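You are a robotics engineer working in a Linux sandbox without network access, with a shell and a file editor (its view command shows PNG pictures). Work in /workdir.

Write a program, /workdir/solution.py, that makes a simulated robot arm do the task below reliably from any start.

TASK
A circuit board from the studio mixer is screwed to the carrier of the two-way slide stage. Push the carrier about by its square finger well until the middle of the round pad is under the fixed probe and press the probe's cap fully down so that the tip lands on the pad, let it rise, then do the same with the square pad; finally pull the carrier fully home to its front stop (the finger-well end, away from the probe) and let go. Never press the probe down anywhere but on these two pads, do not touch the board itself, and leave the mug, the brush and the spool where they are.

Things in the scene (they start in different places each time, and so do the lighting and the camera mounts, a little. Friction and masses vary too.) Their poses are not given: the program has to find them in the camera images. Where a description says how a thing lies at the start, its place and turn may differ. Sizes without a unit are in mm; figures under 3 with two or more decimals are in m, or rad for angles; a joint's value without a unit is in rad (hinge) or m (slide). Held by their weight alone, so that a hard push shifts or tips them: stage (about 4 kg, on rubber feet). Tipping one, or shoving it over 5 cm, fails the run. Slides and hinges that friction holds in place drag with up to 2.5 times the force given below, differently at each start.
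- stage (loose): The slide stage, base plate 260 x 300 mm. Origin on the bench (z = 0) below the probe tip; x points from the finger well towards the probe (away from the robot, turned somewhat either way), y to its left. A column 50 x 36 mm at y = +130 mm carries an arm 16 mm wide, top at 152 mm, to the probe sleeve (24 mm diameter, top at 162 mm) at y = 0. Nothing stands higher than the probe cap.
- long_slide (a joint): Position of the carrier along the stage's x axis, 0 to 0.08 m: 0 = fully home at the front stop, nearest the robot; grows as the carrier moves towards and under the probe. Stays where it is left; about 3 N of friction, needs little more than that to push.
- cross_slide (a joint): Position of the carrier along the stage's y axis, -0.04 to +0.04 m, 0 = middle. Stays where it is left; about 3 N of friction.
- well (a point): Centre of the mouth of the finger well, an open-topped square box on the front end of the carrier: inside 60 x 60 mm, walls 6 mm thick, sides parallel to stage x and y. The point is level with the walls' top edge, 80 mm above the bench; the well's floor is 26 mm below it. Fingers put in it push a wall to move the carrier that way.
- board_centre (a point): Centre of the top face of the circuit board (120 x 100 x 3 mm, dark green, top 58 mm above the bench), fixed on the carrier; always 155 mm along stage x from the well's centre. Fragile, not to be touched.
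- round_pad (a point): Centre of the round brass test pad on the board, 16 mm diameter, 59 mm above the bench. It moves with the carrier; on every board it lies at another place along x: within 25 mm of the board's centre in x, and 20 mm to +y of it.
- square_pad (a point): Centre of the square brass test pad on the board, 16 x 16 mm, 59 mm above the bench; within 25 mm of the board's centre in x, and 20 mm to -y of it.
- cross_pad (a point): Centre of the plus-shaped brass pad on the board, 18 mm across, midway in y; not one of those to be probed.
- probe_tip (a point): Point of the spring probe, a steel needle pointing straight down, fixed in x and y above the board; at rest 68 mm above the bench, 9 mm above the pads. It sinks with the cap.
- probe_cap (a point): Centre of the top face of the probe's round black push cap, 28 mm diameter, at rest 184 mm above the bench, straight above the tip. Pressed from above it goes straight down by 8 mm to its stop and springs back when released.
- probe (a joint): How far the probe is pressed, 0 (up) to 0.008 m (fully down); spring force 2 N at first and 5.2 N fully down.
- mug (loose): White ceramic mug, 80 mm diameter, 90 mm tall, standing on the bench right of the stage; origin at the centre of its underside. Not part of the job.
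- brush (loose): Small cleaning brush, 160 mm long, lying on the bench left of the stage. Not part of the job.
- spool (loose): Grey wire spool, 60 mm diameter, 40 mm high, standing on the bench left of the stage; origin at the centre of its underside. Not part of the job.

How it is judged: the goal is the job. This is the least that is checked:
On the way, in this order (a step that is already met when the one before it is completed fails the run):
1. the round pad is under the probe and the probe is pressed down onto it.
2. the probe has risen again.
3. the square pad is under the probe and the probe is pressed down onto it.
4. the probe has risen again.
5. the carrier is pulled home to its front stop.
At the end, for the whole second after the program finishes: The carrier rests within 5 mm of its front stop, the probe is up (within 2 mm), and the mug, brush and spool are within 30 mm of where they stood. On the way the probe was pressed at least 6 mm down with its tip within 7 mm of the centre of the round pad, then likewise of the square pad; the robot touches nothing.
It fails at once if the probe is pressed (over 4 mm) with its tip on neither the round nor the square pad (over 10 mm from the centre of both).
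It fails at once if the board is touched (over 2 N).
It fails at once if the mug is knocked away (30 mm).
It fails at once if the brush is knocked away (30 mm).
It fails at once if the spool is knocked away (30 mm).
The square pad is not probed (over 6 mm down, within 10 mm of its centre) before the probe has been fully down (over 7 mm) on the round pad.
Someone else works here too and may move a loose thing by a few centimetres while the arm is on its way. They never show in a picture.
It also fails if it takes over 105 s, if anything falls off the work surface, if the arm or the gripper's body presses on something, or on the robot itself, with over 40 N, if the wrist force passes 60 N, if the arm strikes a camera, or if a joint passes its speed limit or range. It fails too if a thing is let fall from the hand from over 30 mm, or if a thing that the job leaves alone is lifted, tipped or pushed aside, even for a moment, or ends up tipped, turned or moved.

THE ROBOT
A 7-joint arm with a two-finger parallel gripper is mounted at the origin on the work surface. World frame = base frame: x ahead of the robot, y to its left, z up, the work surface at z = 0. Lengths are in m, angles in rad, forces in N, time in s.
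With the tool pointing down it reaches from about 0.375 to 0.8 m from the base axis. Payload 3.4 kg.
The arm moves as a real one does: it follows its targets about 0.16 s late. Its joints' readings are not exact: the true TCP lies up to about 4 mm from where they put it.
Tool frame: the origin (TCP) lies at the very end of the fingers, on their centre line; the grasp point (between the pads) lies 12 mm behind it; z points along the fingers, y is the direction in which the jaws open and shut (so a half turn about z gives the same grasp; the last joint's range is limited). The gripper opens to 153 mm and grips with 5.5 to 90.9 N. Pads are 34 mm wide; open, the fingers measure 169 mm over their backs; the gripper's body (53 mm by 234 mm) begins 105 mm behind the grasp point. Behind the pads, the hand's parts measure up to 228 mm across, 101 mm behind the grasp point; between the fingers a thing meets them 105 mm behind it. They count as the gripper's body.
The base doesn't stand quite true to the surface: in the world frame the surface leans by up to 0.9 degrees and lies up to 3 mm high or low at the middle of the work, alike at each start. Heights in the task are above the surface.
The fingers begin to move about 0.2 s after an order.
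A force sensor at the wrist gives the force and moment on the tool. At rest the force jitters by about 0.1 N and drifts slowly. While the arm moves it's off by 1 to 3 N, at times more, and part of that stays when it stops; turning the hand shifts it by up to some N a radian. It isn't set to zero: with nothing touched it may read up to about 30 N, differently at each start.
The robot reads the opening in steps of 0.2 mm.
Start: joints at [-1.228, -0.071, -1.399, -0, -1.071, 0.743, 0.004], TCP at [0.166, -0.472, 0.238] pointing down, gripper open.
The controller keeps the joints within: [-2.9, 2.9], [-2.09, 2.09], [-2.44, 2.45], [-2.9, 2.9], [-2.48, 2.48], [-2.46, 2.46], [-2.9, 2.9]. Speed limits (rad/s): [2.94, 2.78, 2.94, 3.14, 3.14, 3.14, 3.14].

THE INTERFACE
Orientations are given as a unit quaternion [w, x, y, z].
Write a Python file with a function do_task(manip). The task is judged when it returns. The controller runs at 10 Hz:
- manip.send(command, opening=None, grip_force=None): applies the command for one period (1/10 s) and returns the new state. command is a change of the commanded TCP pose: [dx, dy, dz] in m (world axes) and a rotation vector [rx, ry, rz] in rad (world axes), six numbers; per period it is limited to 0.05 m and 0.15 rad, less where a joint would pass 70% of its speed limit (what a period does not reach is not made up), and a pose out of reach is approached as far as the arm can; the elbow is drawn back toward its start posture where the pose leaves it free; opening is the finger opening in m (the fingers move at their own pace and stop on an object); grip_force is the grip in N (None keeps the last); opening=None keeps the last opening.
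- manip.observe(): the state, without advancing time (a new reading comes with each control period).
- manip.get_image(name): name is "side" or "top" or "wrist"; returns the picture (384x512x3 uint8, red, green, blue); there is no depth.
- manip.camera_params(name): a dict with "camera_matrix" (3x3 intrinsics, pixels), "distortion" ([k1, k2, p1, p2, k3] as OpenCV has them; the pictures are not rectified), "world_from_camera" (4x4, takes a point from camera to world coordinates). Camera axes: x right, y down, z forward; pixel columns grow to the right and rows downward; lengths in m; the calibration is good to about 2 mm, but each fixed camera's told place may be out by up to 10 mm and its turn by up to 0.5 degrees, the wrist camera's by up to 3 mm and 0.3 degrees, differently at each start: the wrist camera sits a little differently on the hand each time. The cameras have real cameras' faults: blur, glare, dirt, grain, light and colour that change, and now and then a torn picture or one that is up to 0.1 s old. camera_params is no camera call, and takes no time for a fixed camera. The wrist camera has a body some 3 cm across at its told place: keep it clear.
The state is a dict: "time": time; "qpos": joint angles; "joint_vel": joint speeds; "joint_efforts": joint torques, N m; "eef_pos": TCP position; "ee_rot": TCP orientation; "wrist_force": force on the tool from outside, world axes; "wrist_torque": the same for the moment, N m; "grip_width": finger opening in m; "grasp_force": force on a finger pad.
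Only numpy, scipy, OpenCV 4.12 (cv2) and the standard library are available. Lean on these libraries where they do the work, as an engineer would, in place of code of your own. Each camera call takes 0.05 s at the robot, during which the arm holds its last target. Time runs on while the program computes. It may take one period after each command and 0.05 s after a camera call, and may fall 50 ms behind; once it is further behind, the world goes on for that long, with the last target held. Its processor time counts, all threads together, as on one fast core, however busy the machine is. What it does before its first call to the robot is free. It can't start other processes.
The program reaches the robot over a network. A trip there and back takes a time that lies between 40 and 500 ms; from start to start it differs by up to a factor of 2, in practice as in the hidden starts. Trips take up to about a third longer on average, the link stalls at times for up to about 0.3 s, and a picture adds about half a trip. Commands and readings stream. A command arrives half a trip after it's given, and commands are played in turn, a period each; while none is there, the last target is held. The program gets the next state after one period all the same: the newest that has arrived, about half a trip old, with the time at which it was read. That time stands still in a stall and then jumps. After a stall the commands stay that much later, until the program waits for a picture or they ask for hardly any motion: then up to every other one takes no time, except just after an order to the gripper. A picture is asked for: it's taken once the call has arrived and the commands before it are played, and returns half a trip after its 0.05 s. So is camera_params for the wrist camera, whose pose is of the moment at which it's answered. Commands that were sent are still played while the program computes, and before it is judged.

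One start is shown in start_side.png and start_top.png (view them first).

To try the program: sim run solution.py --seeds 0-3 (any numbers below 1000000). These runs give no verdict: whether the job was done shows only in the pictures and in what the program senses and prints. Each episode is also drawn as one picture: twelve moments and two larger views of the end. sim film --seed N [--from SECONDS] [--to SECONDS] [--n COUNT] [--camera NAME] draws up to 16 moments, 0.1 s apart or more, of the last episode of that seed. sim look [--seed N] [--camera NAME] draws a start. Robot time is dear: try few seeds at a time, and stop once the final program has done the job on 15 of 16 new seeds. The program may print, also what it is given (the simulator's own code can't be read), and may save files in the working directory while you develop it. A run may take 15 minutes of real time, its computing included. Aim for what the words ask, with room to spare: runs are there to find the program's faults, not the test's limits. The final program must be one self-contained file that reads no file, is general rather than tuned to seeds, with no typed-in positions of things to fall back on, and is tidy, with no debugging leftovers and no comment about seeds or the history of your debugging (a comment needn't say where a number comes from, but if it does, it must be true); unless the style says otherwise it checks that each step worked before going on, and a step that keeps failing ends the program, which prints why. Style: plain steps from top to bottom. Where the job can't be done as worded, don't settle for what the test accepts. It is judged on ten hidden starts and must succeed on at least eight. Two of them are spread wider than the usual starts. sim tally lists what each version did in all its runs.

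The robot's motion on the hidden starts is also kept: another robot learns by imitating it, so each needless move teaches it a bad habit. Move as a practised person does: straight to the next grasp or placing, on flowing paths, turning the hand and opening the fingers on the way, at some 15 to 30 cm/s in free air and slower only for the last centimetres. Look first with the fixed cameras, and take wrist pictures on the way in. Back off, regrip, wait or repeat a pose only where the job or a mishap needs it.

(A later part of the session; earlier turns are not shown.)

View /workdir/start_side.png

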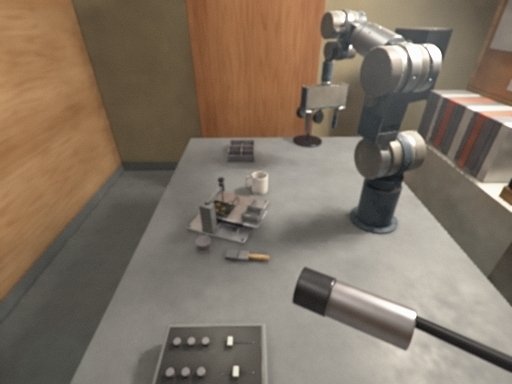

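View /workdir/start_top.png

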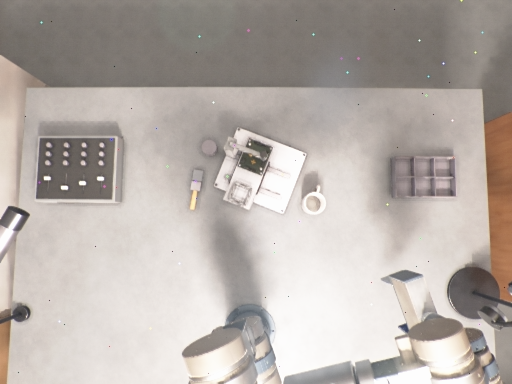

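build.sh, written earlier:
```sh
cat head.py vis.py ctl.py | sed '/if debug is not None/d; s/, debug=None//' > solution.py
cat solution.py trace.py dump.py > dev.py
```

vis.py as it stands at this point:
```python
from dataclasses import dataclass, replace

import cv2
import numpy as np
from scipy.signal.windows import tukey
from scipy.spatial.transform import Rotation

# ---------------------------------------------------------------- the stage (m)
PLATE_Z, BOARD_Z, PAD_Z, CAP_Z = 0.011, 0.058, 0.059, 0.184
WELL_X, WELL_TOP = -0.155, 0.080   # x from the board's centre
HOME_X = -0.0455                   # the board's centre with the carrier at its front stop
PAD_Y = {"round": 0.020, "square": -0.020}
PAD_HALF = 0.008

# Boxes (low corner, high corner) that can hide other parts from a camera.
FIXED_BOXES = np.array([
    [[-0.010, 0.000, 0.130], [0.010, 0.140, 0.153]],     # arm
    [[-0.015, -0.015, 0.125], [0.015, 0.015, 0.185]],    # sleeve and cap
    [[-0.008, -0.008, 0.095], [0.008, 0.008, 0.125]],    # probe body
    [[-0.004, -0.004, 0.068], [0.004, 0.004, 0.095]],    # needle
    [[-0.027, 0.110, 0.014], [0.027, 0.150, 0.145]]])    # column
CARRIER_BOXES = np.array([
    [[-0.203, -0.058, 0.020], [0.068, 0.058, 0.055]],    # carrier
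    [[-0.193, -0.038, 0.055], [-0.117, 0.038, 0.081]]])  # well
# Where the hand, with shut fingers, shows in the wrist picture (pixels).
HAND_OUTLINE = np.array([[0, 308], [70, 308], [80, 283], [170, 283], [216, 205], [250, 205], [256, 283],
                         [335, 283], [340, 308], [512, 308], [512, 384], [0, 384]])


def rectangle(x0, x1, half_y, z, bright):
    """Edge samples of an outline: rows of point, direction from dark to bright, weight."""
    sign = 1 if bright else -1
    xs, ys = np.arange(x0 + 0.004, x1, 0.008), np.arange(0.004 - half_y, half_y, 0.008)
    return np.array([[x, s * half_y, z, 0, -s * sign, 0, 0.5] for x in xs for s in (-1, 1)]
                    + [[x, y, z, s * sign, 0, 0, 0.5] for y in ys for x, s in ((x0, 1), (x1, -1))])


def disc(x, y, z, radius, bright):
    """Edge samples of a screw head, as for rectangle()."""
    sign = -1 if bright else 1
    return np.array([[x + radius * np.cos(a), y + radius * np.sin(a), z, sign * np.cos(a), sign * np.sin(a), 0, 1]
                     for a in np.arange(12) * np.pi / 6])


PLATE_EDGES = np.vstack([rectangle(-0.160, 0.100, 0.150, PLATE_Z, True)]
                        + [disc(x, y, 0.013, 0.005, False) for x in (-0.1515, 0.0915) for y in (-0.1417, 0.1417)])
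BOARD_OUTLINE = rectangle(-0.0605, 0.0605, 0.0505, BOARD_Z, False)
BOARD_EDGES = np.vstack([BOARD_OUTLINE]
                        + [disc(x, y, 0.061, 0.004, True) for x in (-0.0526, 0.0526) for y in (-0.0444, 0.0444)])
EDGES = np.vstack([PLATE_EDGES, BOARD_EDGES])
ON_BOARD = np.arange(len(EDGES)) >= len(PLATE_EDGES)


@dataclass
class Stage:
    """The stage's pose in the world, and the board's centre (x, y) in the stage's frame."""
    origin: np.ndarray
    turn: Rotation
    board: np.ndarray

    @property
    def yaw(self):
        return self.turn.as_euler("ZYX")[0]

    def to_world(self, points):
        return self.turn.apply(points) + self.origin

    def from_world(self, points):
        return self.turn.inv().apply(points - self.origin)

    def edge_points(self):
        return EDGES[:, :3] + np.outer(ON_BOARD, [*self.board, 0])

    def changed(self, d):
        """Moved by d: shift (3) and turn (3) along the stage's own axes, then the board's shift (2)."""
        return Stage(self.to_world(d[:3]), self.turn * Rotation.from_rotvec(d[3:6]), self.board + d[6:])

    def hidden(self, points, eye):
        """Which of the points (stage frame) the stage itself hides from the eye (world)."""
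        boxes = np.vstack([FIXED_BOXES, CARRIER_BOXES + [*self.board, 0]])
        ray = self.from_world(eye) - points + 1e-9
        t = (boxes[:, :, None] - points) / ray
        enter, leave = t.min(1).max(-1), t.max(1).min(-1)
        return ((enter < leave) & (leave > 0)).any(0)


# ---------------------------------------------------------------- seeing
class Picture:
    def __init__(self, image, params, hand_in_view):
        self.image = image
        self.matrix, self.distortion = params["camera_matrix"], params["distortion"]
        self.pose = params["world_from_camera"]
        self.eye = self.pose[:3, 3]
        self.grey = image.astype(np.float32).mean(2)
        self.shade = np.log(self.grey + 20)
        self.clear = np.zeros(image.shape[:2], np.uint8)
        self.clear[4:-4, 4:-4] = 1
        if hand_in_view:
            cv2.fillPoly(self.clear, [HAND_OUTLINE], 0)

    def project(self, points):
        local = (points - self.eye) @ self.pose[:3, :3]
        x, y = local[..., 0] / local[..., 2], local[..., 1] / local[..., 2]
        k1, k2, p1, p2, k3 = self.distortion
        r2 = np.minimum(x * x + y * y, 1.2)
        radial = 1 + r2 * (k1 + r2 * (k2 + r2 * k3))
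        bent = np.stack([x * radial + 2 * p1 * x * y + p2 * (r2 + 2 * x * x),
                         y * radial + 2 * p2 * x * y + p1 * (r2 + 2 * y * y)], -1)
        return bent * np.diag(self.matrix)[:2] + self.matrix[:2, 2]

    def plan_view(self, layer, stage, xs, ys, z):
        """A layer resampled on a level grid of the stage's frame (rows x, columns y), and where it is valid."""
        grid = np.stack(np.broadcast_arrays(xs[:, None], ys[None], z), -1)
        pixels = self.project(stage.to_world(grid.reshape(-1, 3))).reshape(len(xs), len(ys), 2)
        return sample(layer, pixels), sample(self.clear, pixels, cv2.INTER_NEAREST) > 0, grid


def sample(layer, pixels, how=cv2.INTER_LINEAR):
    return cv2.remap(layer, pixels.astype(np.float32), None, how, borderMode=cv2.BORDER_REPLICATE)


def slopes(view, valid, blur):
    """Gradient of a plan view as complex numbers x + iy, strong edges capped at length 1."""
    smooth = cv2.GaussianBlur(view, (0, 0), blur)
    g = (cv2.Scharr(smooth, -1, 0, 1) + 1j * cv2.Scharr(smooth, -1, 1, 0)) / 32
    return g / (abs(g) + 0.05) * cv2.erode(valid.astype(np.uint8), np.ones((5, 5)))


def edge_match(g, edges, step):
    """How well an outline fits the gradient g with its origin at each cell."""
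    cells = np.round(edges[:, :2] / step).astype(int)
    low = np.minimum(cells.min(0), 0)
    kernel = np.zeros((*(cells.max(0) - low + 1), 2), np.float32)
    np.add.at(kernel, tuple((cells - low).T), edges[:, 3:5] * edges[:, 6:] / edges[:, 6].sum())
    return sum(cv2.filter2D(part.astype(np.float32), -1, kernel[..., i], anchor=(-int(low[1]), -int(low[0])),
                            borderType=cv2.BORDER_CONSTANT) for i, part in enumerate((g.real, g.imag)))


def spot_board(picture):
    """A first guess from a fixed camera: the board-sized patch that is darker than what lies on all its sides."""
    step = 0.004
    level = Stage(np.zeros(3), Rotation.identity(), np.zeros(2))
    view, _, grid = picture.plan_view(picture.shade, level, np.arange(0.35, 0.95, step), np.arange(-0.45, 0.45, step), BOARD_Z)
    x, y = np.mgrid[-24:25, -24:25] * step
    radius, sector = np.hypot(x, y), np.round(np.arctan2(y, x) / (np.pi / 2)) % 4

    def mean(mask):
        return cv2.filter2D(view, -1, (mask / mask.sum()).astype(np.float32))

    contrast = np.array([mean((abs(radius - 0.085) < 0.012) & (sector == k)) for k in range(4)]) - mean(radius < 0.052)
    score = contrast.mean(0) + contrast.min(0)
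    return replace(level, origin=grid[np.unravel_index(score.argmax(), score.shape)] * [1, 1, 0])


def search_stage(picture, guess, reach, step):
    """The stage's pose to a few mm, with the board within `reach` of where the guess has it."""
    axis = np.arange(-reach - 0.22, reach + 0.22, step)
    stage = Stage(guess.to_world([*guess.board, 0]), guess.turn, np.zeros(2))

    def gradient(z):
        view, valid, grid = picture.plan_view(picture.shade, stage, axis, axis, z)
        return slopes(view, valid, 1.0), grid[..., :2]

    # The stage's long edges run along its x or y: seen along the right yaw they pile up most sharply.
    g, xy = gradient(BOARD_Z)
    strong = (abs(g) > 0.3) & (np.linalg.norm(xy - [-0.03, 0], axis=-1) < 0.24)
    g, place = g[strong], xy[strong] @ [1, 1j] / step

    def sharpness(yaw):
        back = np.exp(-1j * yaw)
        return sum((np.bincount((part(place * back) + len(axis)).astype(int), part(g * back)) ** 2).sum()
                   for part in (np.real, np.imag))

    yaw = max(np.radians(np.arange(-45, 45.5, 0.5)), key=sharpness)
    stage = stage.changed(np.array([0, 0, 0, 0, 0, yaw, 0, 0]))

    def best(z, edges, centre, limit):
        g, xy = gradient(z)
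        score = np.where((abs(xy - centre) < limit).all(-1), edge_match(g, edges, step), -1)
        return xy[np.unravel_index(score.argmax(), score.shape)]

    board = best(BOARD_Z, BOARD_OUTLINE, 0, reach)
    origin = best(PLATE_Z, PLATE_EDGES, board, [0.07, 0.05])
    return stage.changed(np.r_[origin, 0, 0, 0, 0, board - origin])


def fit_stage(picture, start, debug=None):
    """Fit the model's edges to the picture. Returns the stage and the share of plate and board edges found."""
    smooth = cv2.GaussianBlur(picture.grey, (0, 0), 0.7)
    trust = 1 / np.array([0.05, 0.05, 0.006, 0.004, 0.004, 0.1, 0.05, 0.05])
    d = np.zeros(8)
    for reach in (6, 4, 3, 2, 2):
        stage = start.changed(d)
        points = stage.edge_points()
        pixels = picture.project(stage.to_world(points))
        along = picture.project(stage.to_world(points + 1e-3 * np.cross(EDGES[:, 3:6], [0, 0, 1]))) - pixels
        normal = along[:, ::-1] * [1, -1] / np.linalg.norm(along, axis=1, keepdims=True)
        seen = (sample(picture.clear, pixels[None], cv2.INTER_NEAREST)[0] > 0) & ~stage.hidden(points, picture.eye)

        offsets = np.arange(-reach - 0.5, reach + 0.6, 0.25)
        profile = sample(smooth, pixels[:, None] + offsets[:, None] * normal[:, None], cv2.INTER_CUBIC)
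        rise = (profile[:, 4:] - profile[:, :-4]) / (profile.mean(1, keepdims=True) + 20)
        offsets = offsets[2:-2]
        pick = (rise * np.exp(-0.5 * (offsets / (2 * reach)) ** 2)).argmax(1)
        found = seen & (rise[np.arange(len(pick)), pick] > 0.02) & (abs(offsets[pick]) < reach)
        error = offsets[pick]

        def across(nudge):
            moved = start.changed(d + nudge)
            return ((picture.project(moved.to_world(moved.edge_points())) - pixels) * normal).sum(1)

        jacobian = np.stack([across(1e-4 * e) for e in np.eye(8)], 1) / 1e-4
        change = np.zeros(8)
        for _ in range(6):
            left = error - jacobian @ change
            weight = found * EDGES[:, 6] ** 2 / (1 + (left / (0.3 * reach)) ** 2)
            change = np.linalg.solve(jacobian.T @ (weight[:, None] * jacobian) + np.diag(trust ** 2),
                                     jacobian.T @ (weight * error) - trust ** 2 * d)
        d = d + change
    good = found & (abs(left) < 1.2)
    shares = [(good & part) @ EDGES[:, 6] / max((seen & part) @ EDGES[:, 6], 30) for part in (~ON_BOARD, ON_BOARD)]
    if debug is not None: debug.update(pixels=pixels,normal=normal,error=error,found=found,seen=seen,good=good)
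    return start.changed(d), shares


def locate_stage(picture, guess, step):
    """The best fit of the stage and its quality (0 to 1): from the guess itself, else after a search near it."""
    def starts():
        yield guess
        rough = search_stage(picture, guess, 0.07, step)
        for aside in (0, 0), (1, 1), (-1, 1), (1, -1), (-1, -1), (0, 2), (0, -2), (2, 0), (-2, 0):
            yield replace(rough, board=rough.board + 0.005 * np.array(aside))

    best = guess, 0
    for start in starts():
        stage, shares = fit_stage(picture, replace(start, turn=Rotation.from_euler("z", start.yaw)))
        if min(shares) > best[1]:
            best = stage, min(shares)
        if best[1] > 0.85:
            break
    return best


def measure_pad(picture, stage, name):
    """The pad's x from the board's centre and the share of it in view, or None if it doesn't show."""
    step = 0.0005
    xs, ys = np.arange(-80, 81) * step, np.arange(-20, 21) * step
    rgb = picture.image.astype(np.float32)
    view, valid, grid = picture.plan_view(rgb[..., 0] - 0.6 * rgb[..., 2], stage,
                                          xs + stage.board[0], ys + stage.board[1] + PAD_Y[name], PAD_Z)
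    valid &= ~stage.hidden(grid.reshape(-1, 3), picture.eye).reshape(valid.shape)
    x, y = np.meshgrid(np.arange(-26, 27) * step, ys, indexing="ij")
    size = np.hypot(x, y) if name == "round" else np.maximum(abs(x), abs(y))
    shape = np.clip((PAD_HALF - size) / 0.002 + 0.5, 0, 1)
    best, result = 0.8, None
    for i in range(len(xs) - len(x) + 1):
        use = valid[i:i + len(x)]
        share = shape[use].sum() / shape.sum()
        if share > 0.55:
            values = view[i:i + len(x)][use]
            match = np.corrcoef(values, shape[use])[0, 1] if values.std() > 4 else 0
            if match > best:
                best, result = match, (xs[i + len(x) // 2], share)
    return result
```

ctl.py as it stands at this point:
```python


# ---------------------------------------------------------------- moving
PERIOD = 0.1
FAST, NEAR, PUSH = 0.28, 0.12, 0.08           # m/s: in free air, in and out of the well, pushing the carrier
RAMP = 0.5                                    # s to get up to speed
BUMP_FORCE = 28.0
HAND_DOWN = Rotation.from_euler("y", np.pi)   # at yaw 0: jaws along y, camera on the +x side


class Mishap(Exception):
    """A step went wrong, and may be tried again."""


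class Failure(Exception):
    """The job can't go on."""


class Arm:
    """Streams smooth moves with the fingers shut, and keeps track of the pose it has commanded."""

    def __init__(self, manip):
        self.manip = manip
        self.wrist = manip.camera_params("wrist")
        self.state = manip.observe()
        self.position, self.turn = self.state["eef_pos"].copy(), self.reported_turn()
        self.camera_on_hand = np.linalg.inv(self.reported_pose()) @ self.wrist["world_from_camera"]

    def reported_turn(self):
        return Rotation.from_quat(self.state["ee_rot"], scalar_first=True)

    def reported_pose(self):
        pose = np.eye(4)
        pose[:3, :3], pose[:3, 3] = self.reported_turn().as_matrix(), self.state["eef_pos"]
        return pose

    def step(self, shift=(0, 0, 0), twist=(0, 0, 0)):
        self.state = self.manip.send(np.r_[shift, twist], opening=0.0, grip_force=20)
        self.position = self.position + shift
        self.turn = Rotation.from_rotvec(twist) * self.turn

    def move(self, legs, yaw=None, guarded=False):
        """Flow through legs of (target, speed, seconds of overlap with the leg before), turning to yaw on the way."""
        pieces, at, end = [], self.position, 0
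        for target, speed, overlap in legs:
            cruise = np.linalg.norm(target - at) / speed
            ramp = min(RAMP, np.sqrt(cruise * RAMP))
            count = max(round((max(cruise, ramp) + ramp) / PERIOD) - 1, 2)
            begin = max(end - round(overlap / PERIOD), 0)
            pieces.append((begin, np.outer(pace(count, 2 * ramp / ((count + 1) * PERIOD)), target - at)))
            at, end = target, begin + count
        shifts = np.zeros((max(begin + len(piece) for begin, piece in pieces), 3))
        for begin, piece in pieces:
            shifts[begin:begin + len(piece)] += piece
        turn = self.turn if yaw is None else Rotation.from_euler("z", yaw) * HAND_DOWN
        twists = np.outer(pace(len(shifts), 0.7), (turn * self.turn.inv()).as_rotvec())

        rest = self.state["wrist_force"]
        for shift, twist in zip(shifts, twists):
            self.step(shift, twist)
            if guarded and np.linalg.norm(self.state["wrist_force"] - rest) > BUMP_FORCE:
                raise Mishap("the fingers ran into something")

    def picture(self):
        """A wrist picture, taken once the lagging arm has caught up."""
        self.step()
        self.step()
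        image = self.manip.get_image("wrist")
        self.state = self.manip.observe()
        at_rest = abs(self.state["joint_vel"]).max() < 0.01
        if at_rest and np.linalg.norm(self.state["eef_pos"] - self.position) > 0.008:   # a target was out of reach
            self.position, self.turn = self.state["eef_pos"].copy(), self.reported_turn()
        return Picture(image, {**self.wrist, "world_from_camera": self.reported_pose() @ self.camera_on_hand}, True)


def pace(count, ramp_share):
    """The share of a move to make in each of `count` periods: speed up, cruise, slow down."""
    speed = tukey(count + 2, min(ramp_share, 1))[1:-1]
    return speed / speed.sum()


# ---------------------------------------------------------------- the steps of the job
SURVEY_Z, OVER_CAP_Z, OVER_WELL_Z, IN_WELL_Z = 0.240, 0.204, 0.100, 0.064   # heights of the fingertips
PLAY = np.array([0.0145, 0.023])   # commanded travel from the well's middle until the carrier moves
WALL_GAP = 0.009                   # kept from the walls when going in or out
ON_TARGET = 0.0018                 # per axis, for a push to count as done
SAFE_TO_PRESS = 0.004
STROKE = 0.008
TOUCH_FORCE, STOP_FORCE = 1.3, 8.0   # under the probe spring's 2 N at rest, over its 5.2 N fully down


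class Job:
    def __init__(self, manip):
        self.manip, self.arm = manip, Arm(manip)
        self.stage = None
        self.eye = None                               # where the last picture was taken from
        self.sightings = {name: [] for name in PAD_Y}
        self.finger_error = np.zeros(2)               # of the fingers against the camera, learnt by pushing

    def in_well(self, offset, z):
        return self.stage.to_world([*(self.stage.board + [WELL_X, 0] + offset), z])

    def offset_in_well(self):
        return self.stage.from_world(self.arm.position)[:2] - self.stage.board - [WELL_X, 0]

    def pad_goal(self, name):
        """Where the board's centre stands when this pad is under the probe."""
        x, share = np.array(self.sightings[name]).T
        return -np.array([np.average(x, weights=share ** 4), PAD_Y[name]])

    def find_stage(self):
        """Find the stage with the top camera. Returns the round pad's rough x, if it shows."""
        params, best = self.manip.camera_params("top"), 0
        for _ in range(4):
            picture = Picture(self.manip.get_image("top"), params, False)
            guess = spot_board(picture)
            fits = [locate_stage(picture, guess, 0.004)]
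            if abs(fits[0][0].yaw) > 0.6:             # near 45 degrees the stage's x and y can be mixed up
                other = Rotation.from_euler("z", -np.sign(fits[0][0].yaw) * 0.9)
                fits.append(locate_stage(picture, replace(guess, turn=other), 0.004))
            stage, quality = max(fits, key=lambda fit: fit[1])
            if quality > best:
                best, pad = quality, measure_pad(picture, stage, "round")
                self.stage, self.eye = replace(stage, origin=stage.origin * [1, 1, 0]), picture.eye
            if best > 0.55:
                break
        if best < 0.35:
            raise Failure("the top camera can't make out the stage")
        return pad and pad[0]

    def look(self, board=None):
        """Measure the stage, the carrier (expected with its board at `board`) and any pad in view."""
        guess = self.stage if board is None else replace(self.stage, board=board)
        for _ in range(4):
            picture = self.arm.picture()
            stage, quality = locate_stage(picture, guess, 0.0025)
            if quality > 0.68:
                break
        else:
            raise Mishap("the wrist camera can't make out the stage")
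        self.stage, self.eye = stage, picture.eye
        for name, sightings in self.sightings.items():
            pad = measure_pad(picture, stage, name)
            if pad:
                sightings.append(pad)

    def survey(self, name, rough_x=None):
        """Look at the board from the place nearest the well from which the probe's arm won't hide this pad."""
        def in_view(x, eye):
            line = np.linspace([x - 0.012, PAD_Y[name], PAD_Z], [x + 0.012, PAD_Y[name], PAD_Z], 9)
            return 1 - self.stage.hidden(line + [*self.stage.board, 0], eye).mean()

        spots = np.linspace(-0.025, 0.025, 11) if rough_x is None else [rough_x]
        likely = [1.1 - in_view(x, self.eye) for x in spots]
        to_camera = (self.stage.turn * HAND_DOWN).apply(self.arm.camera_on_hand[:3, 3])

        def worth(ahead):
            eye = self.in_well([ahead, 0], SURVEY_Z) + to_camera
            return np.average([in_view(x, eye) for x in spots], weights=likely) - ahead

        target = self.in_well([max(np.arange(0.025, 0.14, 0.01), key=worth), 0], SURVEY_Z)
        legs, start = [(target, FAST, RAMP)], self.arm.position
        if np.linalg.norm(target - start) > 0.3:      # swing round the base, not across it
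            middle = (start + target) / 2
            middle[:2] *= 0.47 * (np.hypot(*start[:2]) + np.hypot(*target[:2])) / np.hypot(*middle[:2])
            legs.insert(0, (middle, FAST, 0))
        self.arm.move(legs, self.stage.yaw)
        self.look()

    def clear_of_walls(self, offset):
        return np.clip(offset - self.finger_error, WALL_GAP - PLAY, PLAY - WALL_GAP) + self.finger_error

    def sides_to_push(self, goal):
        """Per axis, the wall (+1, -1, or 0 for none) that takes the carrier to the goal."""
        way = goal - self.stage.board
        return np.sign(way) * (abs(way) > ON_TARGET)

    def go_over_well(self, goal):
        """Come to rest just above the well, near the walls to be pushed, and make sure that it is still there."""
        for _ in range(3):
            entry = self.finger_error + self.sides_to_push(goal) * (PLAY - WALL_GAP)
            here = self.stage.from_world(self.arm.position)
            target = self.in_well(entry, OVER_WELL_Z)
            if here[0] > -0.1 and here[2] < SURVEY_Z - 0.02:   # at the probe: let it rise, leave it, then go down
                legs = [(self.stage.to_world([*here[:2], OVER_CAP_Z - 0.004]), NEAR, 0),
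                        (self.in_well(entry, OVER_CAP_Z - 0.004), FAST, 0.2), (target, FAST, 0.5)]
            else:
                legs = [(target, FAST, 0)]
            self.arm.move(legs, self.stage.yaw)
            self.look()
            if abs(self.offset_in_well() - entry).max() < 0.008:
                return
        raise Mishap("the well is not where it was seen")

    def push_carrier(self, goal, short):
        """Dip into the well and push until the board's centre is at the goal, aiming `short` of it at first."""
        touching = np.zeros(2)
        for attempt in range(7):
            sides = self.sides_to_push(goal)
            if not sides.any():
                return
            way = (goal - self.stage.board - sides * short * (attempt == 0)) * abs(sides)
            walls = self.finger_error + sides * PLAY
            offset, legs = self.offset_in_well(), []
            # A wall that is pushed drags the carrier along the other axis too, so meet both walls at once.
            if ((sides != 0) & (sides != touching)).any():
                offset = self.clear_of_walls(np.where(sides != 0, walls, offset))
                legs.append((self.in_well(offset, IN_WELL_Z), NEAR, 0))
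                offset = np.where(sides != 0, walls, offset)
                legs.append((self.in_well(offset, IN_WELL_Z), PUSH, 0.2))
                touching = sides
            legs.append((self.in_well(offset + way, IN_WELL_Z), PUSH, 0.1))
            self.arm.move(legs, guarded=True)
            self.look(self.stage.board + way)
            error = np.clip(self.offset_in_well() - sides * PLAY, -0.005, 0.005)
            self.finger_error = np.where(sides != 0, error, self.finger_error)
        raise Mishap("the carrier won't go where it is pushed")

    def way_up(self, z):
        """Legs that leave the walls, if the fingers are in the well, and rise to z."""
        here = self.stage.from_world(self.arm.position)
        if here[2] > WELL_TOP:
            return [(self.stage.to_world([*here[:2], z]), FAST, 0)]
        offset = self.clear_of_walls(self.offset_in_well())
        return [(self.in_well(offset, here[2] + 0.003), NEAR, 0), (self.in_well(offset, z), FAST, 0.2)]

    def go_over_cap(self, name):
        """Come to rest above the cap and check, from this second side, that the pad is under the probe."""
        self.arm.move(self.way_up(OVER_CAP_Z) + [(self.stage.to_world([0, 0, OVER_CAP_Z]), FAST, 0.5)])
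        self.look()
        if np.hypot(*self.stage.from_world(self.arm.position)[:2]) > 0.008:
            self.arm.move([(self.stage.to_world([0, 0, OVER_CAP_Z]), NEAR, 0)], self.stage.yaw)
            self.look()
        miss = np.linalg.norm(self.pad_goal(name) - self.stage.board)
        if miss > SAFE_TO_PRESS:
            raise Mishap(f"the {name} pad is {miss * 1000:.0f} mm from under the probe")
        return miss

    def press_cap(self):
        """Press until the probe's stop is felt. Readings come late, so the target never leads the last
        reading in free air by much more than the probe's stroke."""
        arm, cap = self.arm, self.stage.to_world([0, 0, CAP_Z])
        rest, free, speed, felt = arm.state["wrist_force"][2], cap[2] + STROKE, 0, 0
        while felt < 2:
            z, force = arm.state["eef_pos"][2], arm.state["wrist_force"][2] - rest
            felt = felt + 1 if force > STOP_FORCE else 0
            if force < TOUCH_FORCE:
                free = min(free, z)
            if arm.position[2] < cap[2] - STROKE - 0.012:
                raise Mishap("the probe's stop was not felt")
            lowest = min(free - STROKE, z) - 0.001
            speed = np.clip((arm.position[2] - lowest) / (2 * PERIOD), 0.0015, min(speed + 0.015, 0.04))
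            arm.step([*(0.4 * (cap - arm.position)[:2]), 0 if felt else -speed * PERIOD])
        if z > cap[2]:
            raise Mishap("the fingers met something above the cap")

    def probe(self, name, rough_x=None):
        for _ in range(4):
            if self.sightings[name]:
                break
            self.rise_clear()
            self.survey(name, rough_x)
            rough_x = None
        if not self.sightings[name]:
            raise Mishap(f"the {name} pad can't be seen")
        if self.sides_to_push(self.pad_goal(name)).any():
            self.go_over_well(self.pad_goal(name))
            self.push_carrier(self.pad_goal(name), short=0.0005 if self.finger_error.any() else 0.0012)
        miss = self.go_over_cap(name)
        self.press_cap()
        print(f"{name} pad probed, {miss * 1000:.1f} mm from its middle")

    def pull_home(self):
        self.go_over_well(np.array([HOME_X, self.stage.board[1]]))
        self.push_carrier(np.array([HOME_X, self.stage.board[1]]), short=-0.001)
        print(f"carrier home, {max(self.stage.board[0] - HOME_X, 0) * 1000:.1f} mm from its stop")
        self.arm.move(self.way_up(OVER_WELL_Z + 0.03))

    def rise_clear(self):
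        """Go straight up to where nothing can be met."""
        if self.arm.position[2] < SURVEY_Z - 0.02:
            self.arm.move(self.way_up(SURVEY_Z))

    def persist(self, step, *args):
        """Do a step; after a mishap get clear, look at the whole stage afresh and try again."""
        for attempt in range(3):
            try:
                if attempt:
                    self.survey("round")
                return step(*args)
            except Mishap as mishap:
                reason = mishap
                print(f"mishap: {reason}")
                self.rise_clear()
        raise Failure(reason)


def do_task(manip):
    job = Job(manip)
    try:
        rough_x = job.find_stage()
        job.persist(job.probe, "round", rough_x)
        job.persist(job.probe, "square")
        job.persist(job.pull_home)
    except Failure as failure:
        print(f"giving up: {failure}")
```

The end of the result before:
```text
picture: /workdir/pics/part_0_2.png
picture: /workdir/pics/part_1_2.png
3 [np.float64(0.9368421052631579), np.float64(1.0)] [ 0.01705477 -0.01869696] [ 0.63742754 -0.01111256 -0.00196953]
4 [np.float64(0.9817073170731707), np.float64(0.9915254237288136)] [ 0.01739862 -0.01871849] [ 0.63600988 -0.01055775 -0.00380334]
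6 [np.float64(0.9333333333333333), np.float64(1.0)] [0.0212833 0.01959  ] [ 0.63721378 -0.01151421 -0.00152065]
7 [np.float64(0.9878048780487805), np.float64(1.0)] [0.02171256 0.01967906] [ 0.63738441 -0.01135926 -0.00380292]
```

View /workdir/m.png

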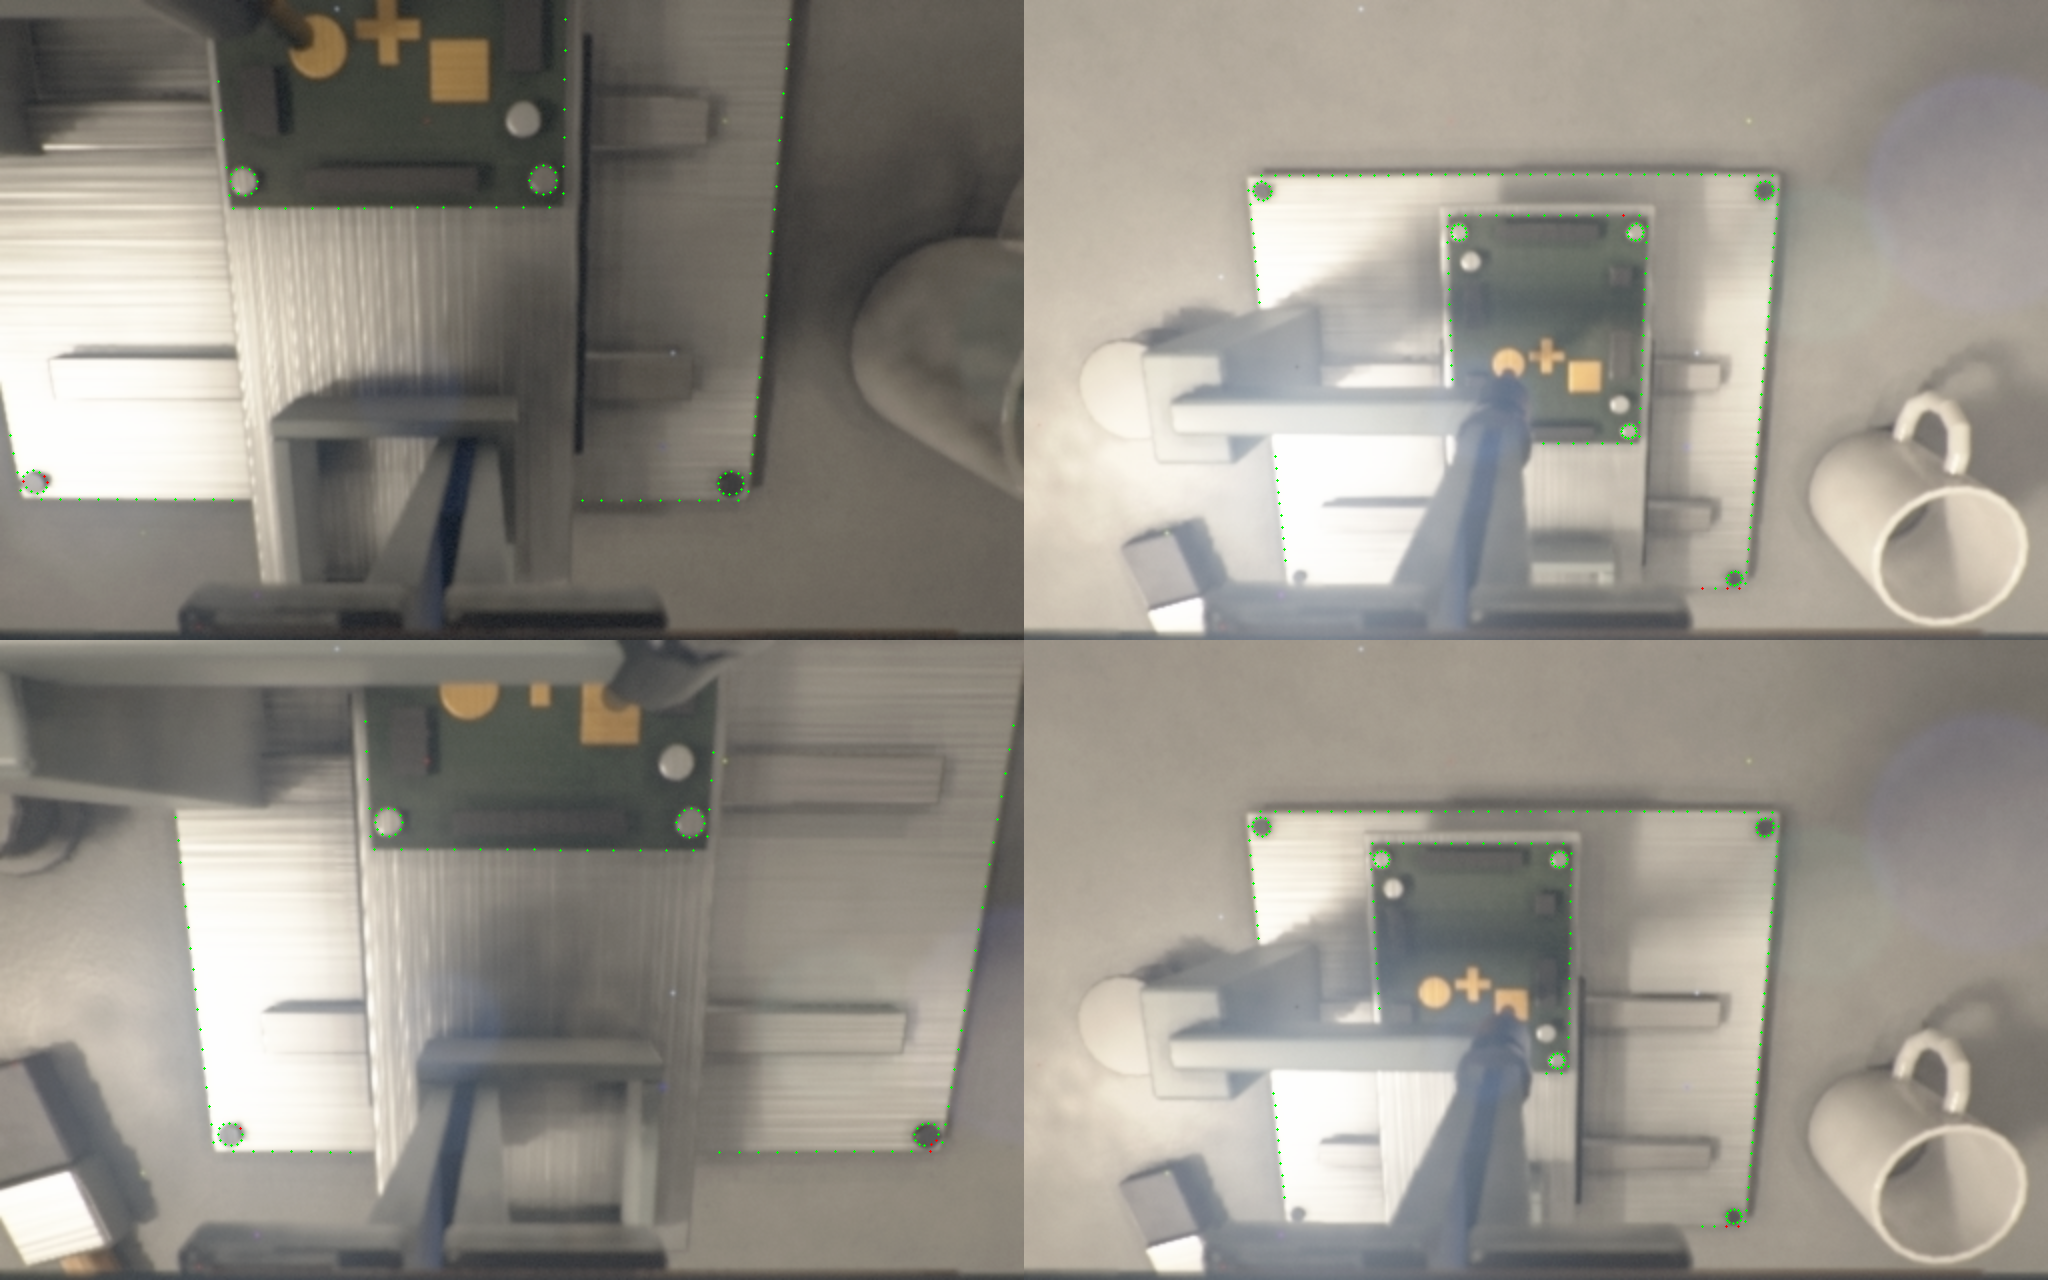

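```bash
cd /workdir; python3 - <<'E'
s=open('vis.py').read()
s=s.replace("if share > 0.55:","if share > 0.2:").replace("    return result\n","    return result if result and result[1] > 0.6 else None\n")
open('vis.py','w').write(s)
s=open('ctl.py').read()
a=s.index("    def press_cap"); b=s.index("    def probe(")
s=s[:a]+'''    def press_cap(self):
        """Press until the probe's stop is felt. The arm is stiff and its readings come late, so the target
        is never put much lower than the readings so far show that the cap can go."""
        arm, cap = self.arm, self.stage.to_world([0, 0, CAP_Z])
        rest = arm.state["wrist_force"][2]
        last_free, first_touch, speed, felt = arm.state["eef_pos"][2], None, 0, 0
        while felt < 2:
            z, force = arm.state["eef_pos"][2], arm.state["wrist_force"][2] - rest
            felt = felt + 1 if force > STOP_FORCE else 0
            if force < TOUCH_FORCE:
                last_free, first_touch = z, None
            elif first_touch is None:
                first_touch = z
            if arm.position[2] < cap[2] - STROKE - 0.012:
                raise Mishap("the probe's stop was not felt")
            top = last_free if first_touch is None else (last_free + first_touch) / 2
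            lowest = min(top - STROKE, cap[2] + 0.002, z) - 0.0015
            speed = np.clip((arm.position[2] - lowest) / (1.5 * PERIOD), 0.002, min(speed + 0.012, 0.025))
            arm.step([*(0.4 * (cap - arm.position)[:2]), 0 if felt else -speed * PERIOD])
        if z > cap[2] + 0.004:
            raise Mishap("the fingers met something above the cap")

'''+s[b:]
s=s.replace("short=-0.001)","short=-0.0015)")
open('ctl.py','w').write(s)
E
sh build.sh; for s in 21 13 38 11; do sim run dev.py --seeds $s | grep -v picture & done; wait
```

```text
seed 11: ran (27.54 s, 0.17 s of it while the program computed)
  peaks (forces smoothed over 0.04 s; joint_speed as a share of its limit): {'wrist_N': 19.71, 'joint_speed': 0.3}
  printed:
      top [628.9 -35.2  -0. ] -20.5 [-32.4  35. ] -0.0225
      3.5 [640.  -34.7  -4.3] -20.6 b [-33.3  35.5] off [15.7 -5.3] z 244 lag [ 0.5  1.2 -0.6] F [-9.8  3.2 -7.1]
      5.0 [642.7 -33.6  -2.4] -20.5 b [-33.6  35.4] off [  3.7 -15.5] z 98 lag [-0.8  0.2 -2.1] F [-9.9  2.9 -6.9]
      7.8 [639.1 -33.2  -2.8] -20.5 b [ 23.6 -19.5] off [ 15.  -21.6] z 64 lag [-0.3 -1.  -0.8] F [-13.5   9.4  -6.3]
      9.2 [639.2 -33.   -2.7] -20.5 b [ 20.5 -19.6] off [-12.8 -12.6] z 64 lag [-1.   0.7 -0.9] F [-6.2  3.3 -7.3]
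      11.1 [637.6 -33.5  -4.5] -20.5 b [ 19.5 -19.6] off [136.4  20.9] z 206 lag [ 1.   0.  -1.4] F [-9.8  3.  -7. ]
      press 23.3:-0.1 23.0:-0.2 22.6:-0.1 21.6:0.1 19.5:-0.6 16.2:-0.7 13.4:0.1 12.2:0.3 10.2:0.0 7.6:0.7 5.0:-0.3 3.3:2.0 2.4:2.6 1.4:3.1 -0.8:3.7 -2.9:3.7 -3.3:18.1 -3.3:18.1 -3.3:18.2
      pads {'round': [(-22.0, 1.0), (-21.5, 1.0)], 'square': [(-18.5, 1.0), (-18.5, 1.0), (-18.5, 1.0), (-19.0, 1.0)]}
    round pad probed, 2.3 mm from its middle
      14.9 [640.6 -33.7  -3. ] -20.6 b [ 19.6 -19.5] off [-1.2 13.8] z 99 lag [-1.3  0.6 -2.2] F [-9.9  3.6 -6.8]
      17.2 [639. -34.  -2.] -20.6 b [19.5 20.5] off [ 0.4 24.1] z 63 lag [ 0.9  1.7 -0.3] F [-11.   -3.1  -8.9]
      19.1 [638.3 -33.7  -4.6] -20.4 b [19.7 20.2] off [135.6 -20.2] z 207 lag [ 1.1 -0.6 -1.5] F [-10.    3.5  -7.2]
      press 24.1:0.4 23.9:-0.0 23.6:-0.3 23.2:0.1 20.6:0.1 18.1:0.4 14.8:-0.1 12.3:-0.1 10.4:-0.3 7.5:-0.1 5.4:-0.2 3.2:2.7 2.4:2.4 0.6:3.6 -1.7:4.2 -3.1:13.1 -3.2:18.1 -3.2:18.1
      pads {'round': [(-22.0, 1.0), (-21.5, 1.0), (-22.0, 0.7), (-22.0, 0.9)], 'square': [(-18.5, 1.0), (-18.5, 1.0), (-18.5, 1.0), (-19.0, 1.0), (-18.5, 1.0)]}
    square pad probed, 1.1 mm from its middle
      22.8 [640.6 -33.7  -2.6] -20.6 b [19.6 20.4] off [-5.7 -0.1] z 98 lag [-1.2  0.2 -2.2] F [-9.7  3.5 -6.7]
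      25.4 [639.9 -33.6  -2.1] -20.5 b [-45.3  20.1] off [-13.8   0.5] z 63 lag [-1.9  0.9 -0.9] F [-0.5  0.3 -5.4]
    carrier home, 0.2 mm from its stop
    d/r_629_-35.pkl [0.82, 1.0, 0.98, 0.97, 0.98, 0.96, 0.99, 0.95, 0.98, 0.98, 0.93]
1 run
seed 21: ran (27.74 s, 0.41 s of it while the program computed)
  peaks (forces smoothed over 0.04 s; joint_speed as a share of its limit): {'wrist_N': 23.62, 'joint_speed': 0.3}
  printed:
      top [567.7 -24.1  -0. ] -25.2 [ 6.5 37.4] None
      3.6 [560.2 -33.8  -3.1] -24.8 b [ 6.1 37.6] off [138.6  11.7] z 243 lag [ 0.6  1.5 -0.7] F [-11.5   4.1  -1.2]
      5.3 [563.  -33.5  -0.4] -24.9 b [ 5.4 37.4] off [ -7.3 -15.2] z 97 lag [-1.4  0.4 -1.6] F [-11.4   4.   -0.8]
      7.7 [561.4 -32.8  -0.3] -24.8 b [  5.8 -19.1] off [ -4.3 -22.5] z 64 lag [-1.2 -0.5 -1.2] F [-13.    9.8  -1.2]
      9.8 [559.9 -33.3  -2.7] -24.8 b [  6.2 -18.8] off [150.   19.9] z 206 lag [ 0.6  0.2 -1.6] F [-11.5   3.9  -0.8]
      press 23.9:-0.5 23.3:-0.2 23.0:-0.0 22.3:0.7 19.7:-0.1 16.8:-0.0 14.1:-0.0 12.2:0.2 10.4:0.5 7.7:-0.1 5.4:0.2 3.5:0.1 2.1:1.6 0.7:2.8 -1.1:3.2 -3.5:3.7 -4.8:15.5 -4.8:17.1 -4.8:17.1
      pads {'round': [(-4.0, 0.9), (-3.5, 0.6)], 'square': [(-19.0, 0.7), (-19.5, 1.0)]}
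    round pad probed, 2.5 mm from its middle
      13.7 [562.6 -33.2  -0.9] -24.8 b [  6.  -18.8] off [ 3.3 13.3] z 98 lag [-1.2  0.3 -2.3] F [-10.9   3.9  -0.6]
      16.0 [561.  -33.6  -0.6] -24.8 b [21.5 20.3] off [13.  23.6] z 64 lag [ 2.4  1.3 -0.1] F [-15.9  -2.1  -0.3]
      17.3 [560.9 -33.4  -0.6] -24.8 b [20.7 20.3] off [-17.3  14.6] z 64 lag [-1.8  0.8 -1. ] F [-6.7  1.9 -1.9]
      19.2 [560.  -33.2  -2.3] -24.7 b [20.6 20.3] off [135.  -20.2] z 206 lag [ 0.6 -0.5 -1.5] F [-11.    3.9  -0.9]
      press 23.0:-0.1 22.6:-0.2 22.2:-0.2 21.7:0.4 19.9:1.0 17.6:0.7 14.3:0.2 11.8:0.6 9.4:-0.4 7.0:0.2 4.9:0.5 2.5:1.3 1.3:2.2 0.2:2.5 -1.6:3.1 -4.2:4.4 -5.1:12.9 -5.3:21.7 -5.3:22.1
      pads {'round': [(-4.0, 0.9), (-3.5, 0.6), (-4.0, 1.0)], 'square': [(-19.0, 0.7), (-19.5, 1.0), (-19.0, 1.0)]}
    square pad probed, 1.4 mm from its middle
      23.1 [562.8 -33.3  -1.1] -24.8 b [20.3 20.3] off [-10.5  -0.6] z 99 lag [-1.3  0.1 -2.2] F [-11.5   3.5  -1.1]
      25.6 [562.  -33.5  -0.4] -24.8 b [-45.4  20.2] off [-18.2   0.2] z 63 lag [-2.9  1.2 -1.3] F [-2.5  0.7 -4.2]
    carrier home, 0.1 mm from its stop
    d/r_568_-24.pkl [0.83, 0.99, 0.85, 0.85, 0.99, 0.97, 0.88, 0.91, 1.0, 0.97, 0.9]
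1 run
seed 38: ran (26.72 s, 0.14 s of it while the program computed)
  peaks (forces smoothed over 0.04 s; joint_speed as a share of its limit): {'wrist_N': 20.29, 'joint_speed': 0.29}
  printed:
      top [ 602.2 -159.    -0. ] -0.7 [30.2  0.8] 0.017
      2.8 [ 595.6 -164.6   -1.9] -0.7 b [30.8  1.8] off [31.1  4.2] z 242 lag [ 0.8  1.1 -0.7] F [16.1  5.1  1.4]
      4.2 [ 597.2 -165.2    0.2] -0.7 b [30.   2.4] off [ -6.4 -14. ] z 98 lag [-1.3  0.6 -2. ] F [16.   5.4  1.4]
      6.6 [ 595.8 -164.5   -0.1] -0.7 b [-17.6 -20.5] off [-11.2 -22.1] z 64 lag [-1.4 -0.6 -1. ] F [19.7 10.8 -0.4]
      8.7 [ 594.1 -163.9   -2.1] -0.7 b [-17.6 -21. ] off [174.   20.6] z 206 lag [ 1.   0.6 -1.5] F [16.   5.2  1.6]
      press 23.5:0.1 23.2:-0.3 22.7:-0.2 21.6:0.4 18.8:0.4 15.7:-1.2 13.8:-1.3 11.1:-0.1 8.9:-0.5 6.8:0.3 4.5:0.2 2.6:1.7 1.8:2.0 1.4:2.2 1.4:2.2 -4.1:3.9 -4.4:4.2 -4.6:4.3 -4.8:9.8 -4.8:10.4 -4.8:11.8
      pads {'round': [(17.0, 1.0)], 'square': [(-0.5, 0.8), (0.0, 1.0)]}
    round pad probed, 1.2 mm from its middle
      12.8 [ 597.1 -165.5    0.1] -0.8 b [-17.6 -20.6] off [ 5.9 15.8] z 98 lag [-1.2  0.7 -2.2] F [16.2  4.6  1.1]
      15.1 [ 595.6 -164.9    0.5] -0.7 b [ 4.7 19.8] off [14.3 23.1] z 64 lag [ 0.5  1.3 -0.5] F [12.9 -1.3 -0.8]
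      16.3 [ 595.6 -164.9    0.6] -0.7 b [-1.  19.7] off [-13.5  14.4] z 64 lag [-0.8  0.3 -0.9] F [19.5  5.2  0.8]
      18.4 [ 596.4 -164.4   -1.3] -0.6 b [-0.9 19.7] off [155.4 -20. ] z 206 lag [2.2 0.  0.6] F [16.   4.9  1.4]
      press 21.5:-0.0 22.5:0.3 22.9:0.5 22.0:0.5 19.8:0.2 16.0:0.6 13.1:-0.1 10.9:0.1 8.4:0.2 6.1:-0.4 4.1:-0.2 2.2:1.0 1.0:1.8 -1.3:3.1 -3.1:3.6 -5.2:4.0 -5.8:18.0 -5.8:18.7 -5.8:18.5
      pads {'round': [(17.0, 1.0), (18.5, 1.0)], 'square': [(-0.5, 0.8), (0.0, 1.0)]}
    square pad probed, 1.1 mm from its middle
      22.3 [ 597.  -165.7    0.3] -0.8 b [-1.2 19.9] off [-5.   0.7] z 98 lag [-1.2  0.6 -2.2] F [16.4  5.   1.3]
      24.6 [ 596.4 -165.     0.5] -0.6 b [-45.1  19.9] off [-14.7   0.5] z 64 lag [-2.   0.7 -0.9] F [25.   5.8  2.6]
    carrier home, 0.4 mm from its stop
    d/r_602_-159.pkl [0.79, 1.0, 0.94, 0.99, 0.98, 0.88, 0.92, 0.95, 0.99, 0.93, 0.96]
1 run
seed 13: ran (30.66 s, 0.16 s of it while the program computed)
  peaks (forces smoothed over 0.04 s; joint_speed as a share of its limit): {'wrist_N': 18.63, 'joint_speed': 0.33}
  printed:
      top [699.9 183.3  -0. ] 16.4 [-38.2  36. ] 0.005
      4.0 [693.7 176.2  -1.7] 16.5 b [-39.2  36. ] off [34.2  5.5] z 242 lag [ 0.4  1.3 -0.7] F [ 6.4 24.3  7.7]
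      5.5 [694.4 177.   -0.2] 16.7 b [-40.   36.1] off [  5.4 -14.2] z 98 lag [-1.2 -0.1 -2.1] F [ 6.5 24.7  8.1]
      8.2 [691.2 176.7  -1.3] 16.6 b [ -2.3 -21.9] off [ 13.4 -20.7] z 65 lag [ 1.2 -0.2 -0.4] F [ 2.8 30.1  8.6]
      9.8 [691.9 176.6  -0.7] 16.7 b [ -6.5 -19. ] off [-15.2  24.6] z 63 lag [-2.   1.1 -0.9] F [10.4 18.8  5.7]
      11.9 [689.7 176.2  -3.6] 16.7 b [ -6. -19.] off [163.3  18.9] z 207 lag [ 0.9  0.7 -1.3] F [ 6.7 24.1  7.7]
      press 24.4:0.4 24.4:0.3 24.1:0.4 22.7:1.0 20.5:1.0 17.1:0.3 14.7:0.3 12.9:0.3 10.8:0.6 8.3:1.2 5.9:1.0 3.3:0.9 1.9:2.3 0.8:3.1 -0.8:3.3 -2.7:4.3 -2.7:4.3 -5.2:9.8 -5.2:10.8 -5.2:11.4
      pads {'round': [(5.5, 1.0)], 'square': [(-25.5, 1.0), (-25.0, 1.0), (-25.0, 1.0), (-25.5, 1.0)]}
    round pad probed, 1.1 mm from its middle
      16.0 [693.3 176.5  -0.9] 16.6 b [ -6.5 -18.9] off [ 1.8 16. ] z 97 lag [-1.3  0.1 -2.3] F [ 6.6 24.6  7.9]
      18.3 [691.5 176.3  -0.7] 16.6 b [27.1 19.2] off [13.1 24.5] z 64 lag [ 0.4  1.9 -0.5] F [ 2.9 19.   8. ]
      19.7 [691.4 176.3  -0.7] 16.7 b [24.4 19.2] off [-15.   15.6] z 64 lag [-0.9  0.1 -0.9] F [10.7 25.1  8.4]
      21.9 [690.3 175.9  -4. ] 16.7 b [24.5 19.2] off [131.8 -19.1] z 207 lag [ 0.4  0.5 -1.3] F [ 6.8 24.4  8.1]
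      press 24.4:0.2 24.1:0.0 24.0:0.3 22.8:0.3 20.7:0.3 18.1:0.1 15.5:0.0 13.4:-0.4 10.9:-0.5 8.4:0.4 5.7:-0.3 3.9:-0.2 3.2:0.5 0.9:2.5 -0.7:2.5 -1.9:3.3 -2.8:4.3 -4.5:4.4 -4.9:16.8 -4.9:16.8 -4.9:16.4
      pads {'round': [(5.5, 1.0), (6.0, 1.0)], 'square': [(-25.5, 1.0), (-25.0, 1.0), (-25.0, 1.0), (-25.5, 1.0), (-25.0, 1.0)]}
    square pad probed, 1.1 mm from its middle
      25.9 [693.4 177.1  -1. ] 16.7 b [23.3 19.3] off [-8.1  1.1] z 97 lag [-1.3  0.2 -2.2] F [ 6.4 24.4  8.2]
      28.5 [692.4 176.7  -0.5] 16.7 b [-45.5  19.2] off [-15.4   1.6] z 63 lag [-1.3  0.2 -0.8] F [12.4 24.4 11.1]
    carrier home, 0.0 mm from its stop
    d/r_700_183.pkl [0.81, 1.0, 0.99, 0.97, 0.91, 0.94, 1.0, 0.96, 0.96, 0.96, 0.99, 0.91]
1 run
```

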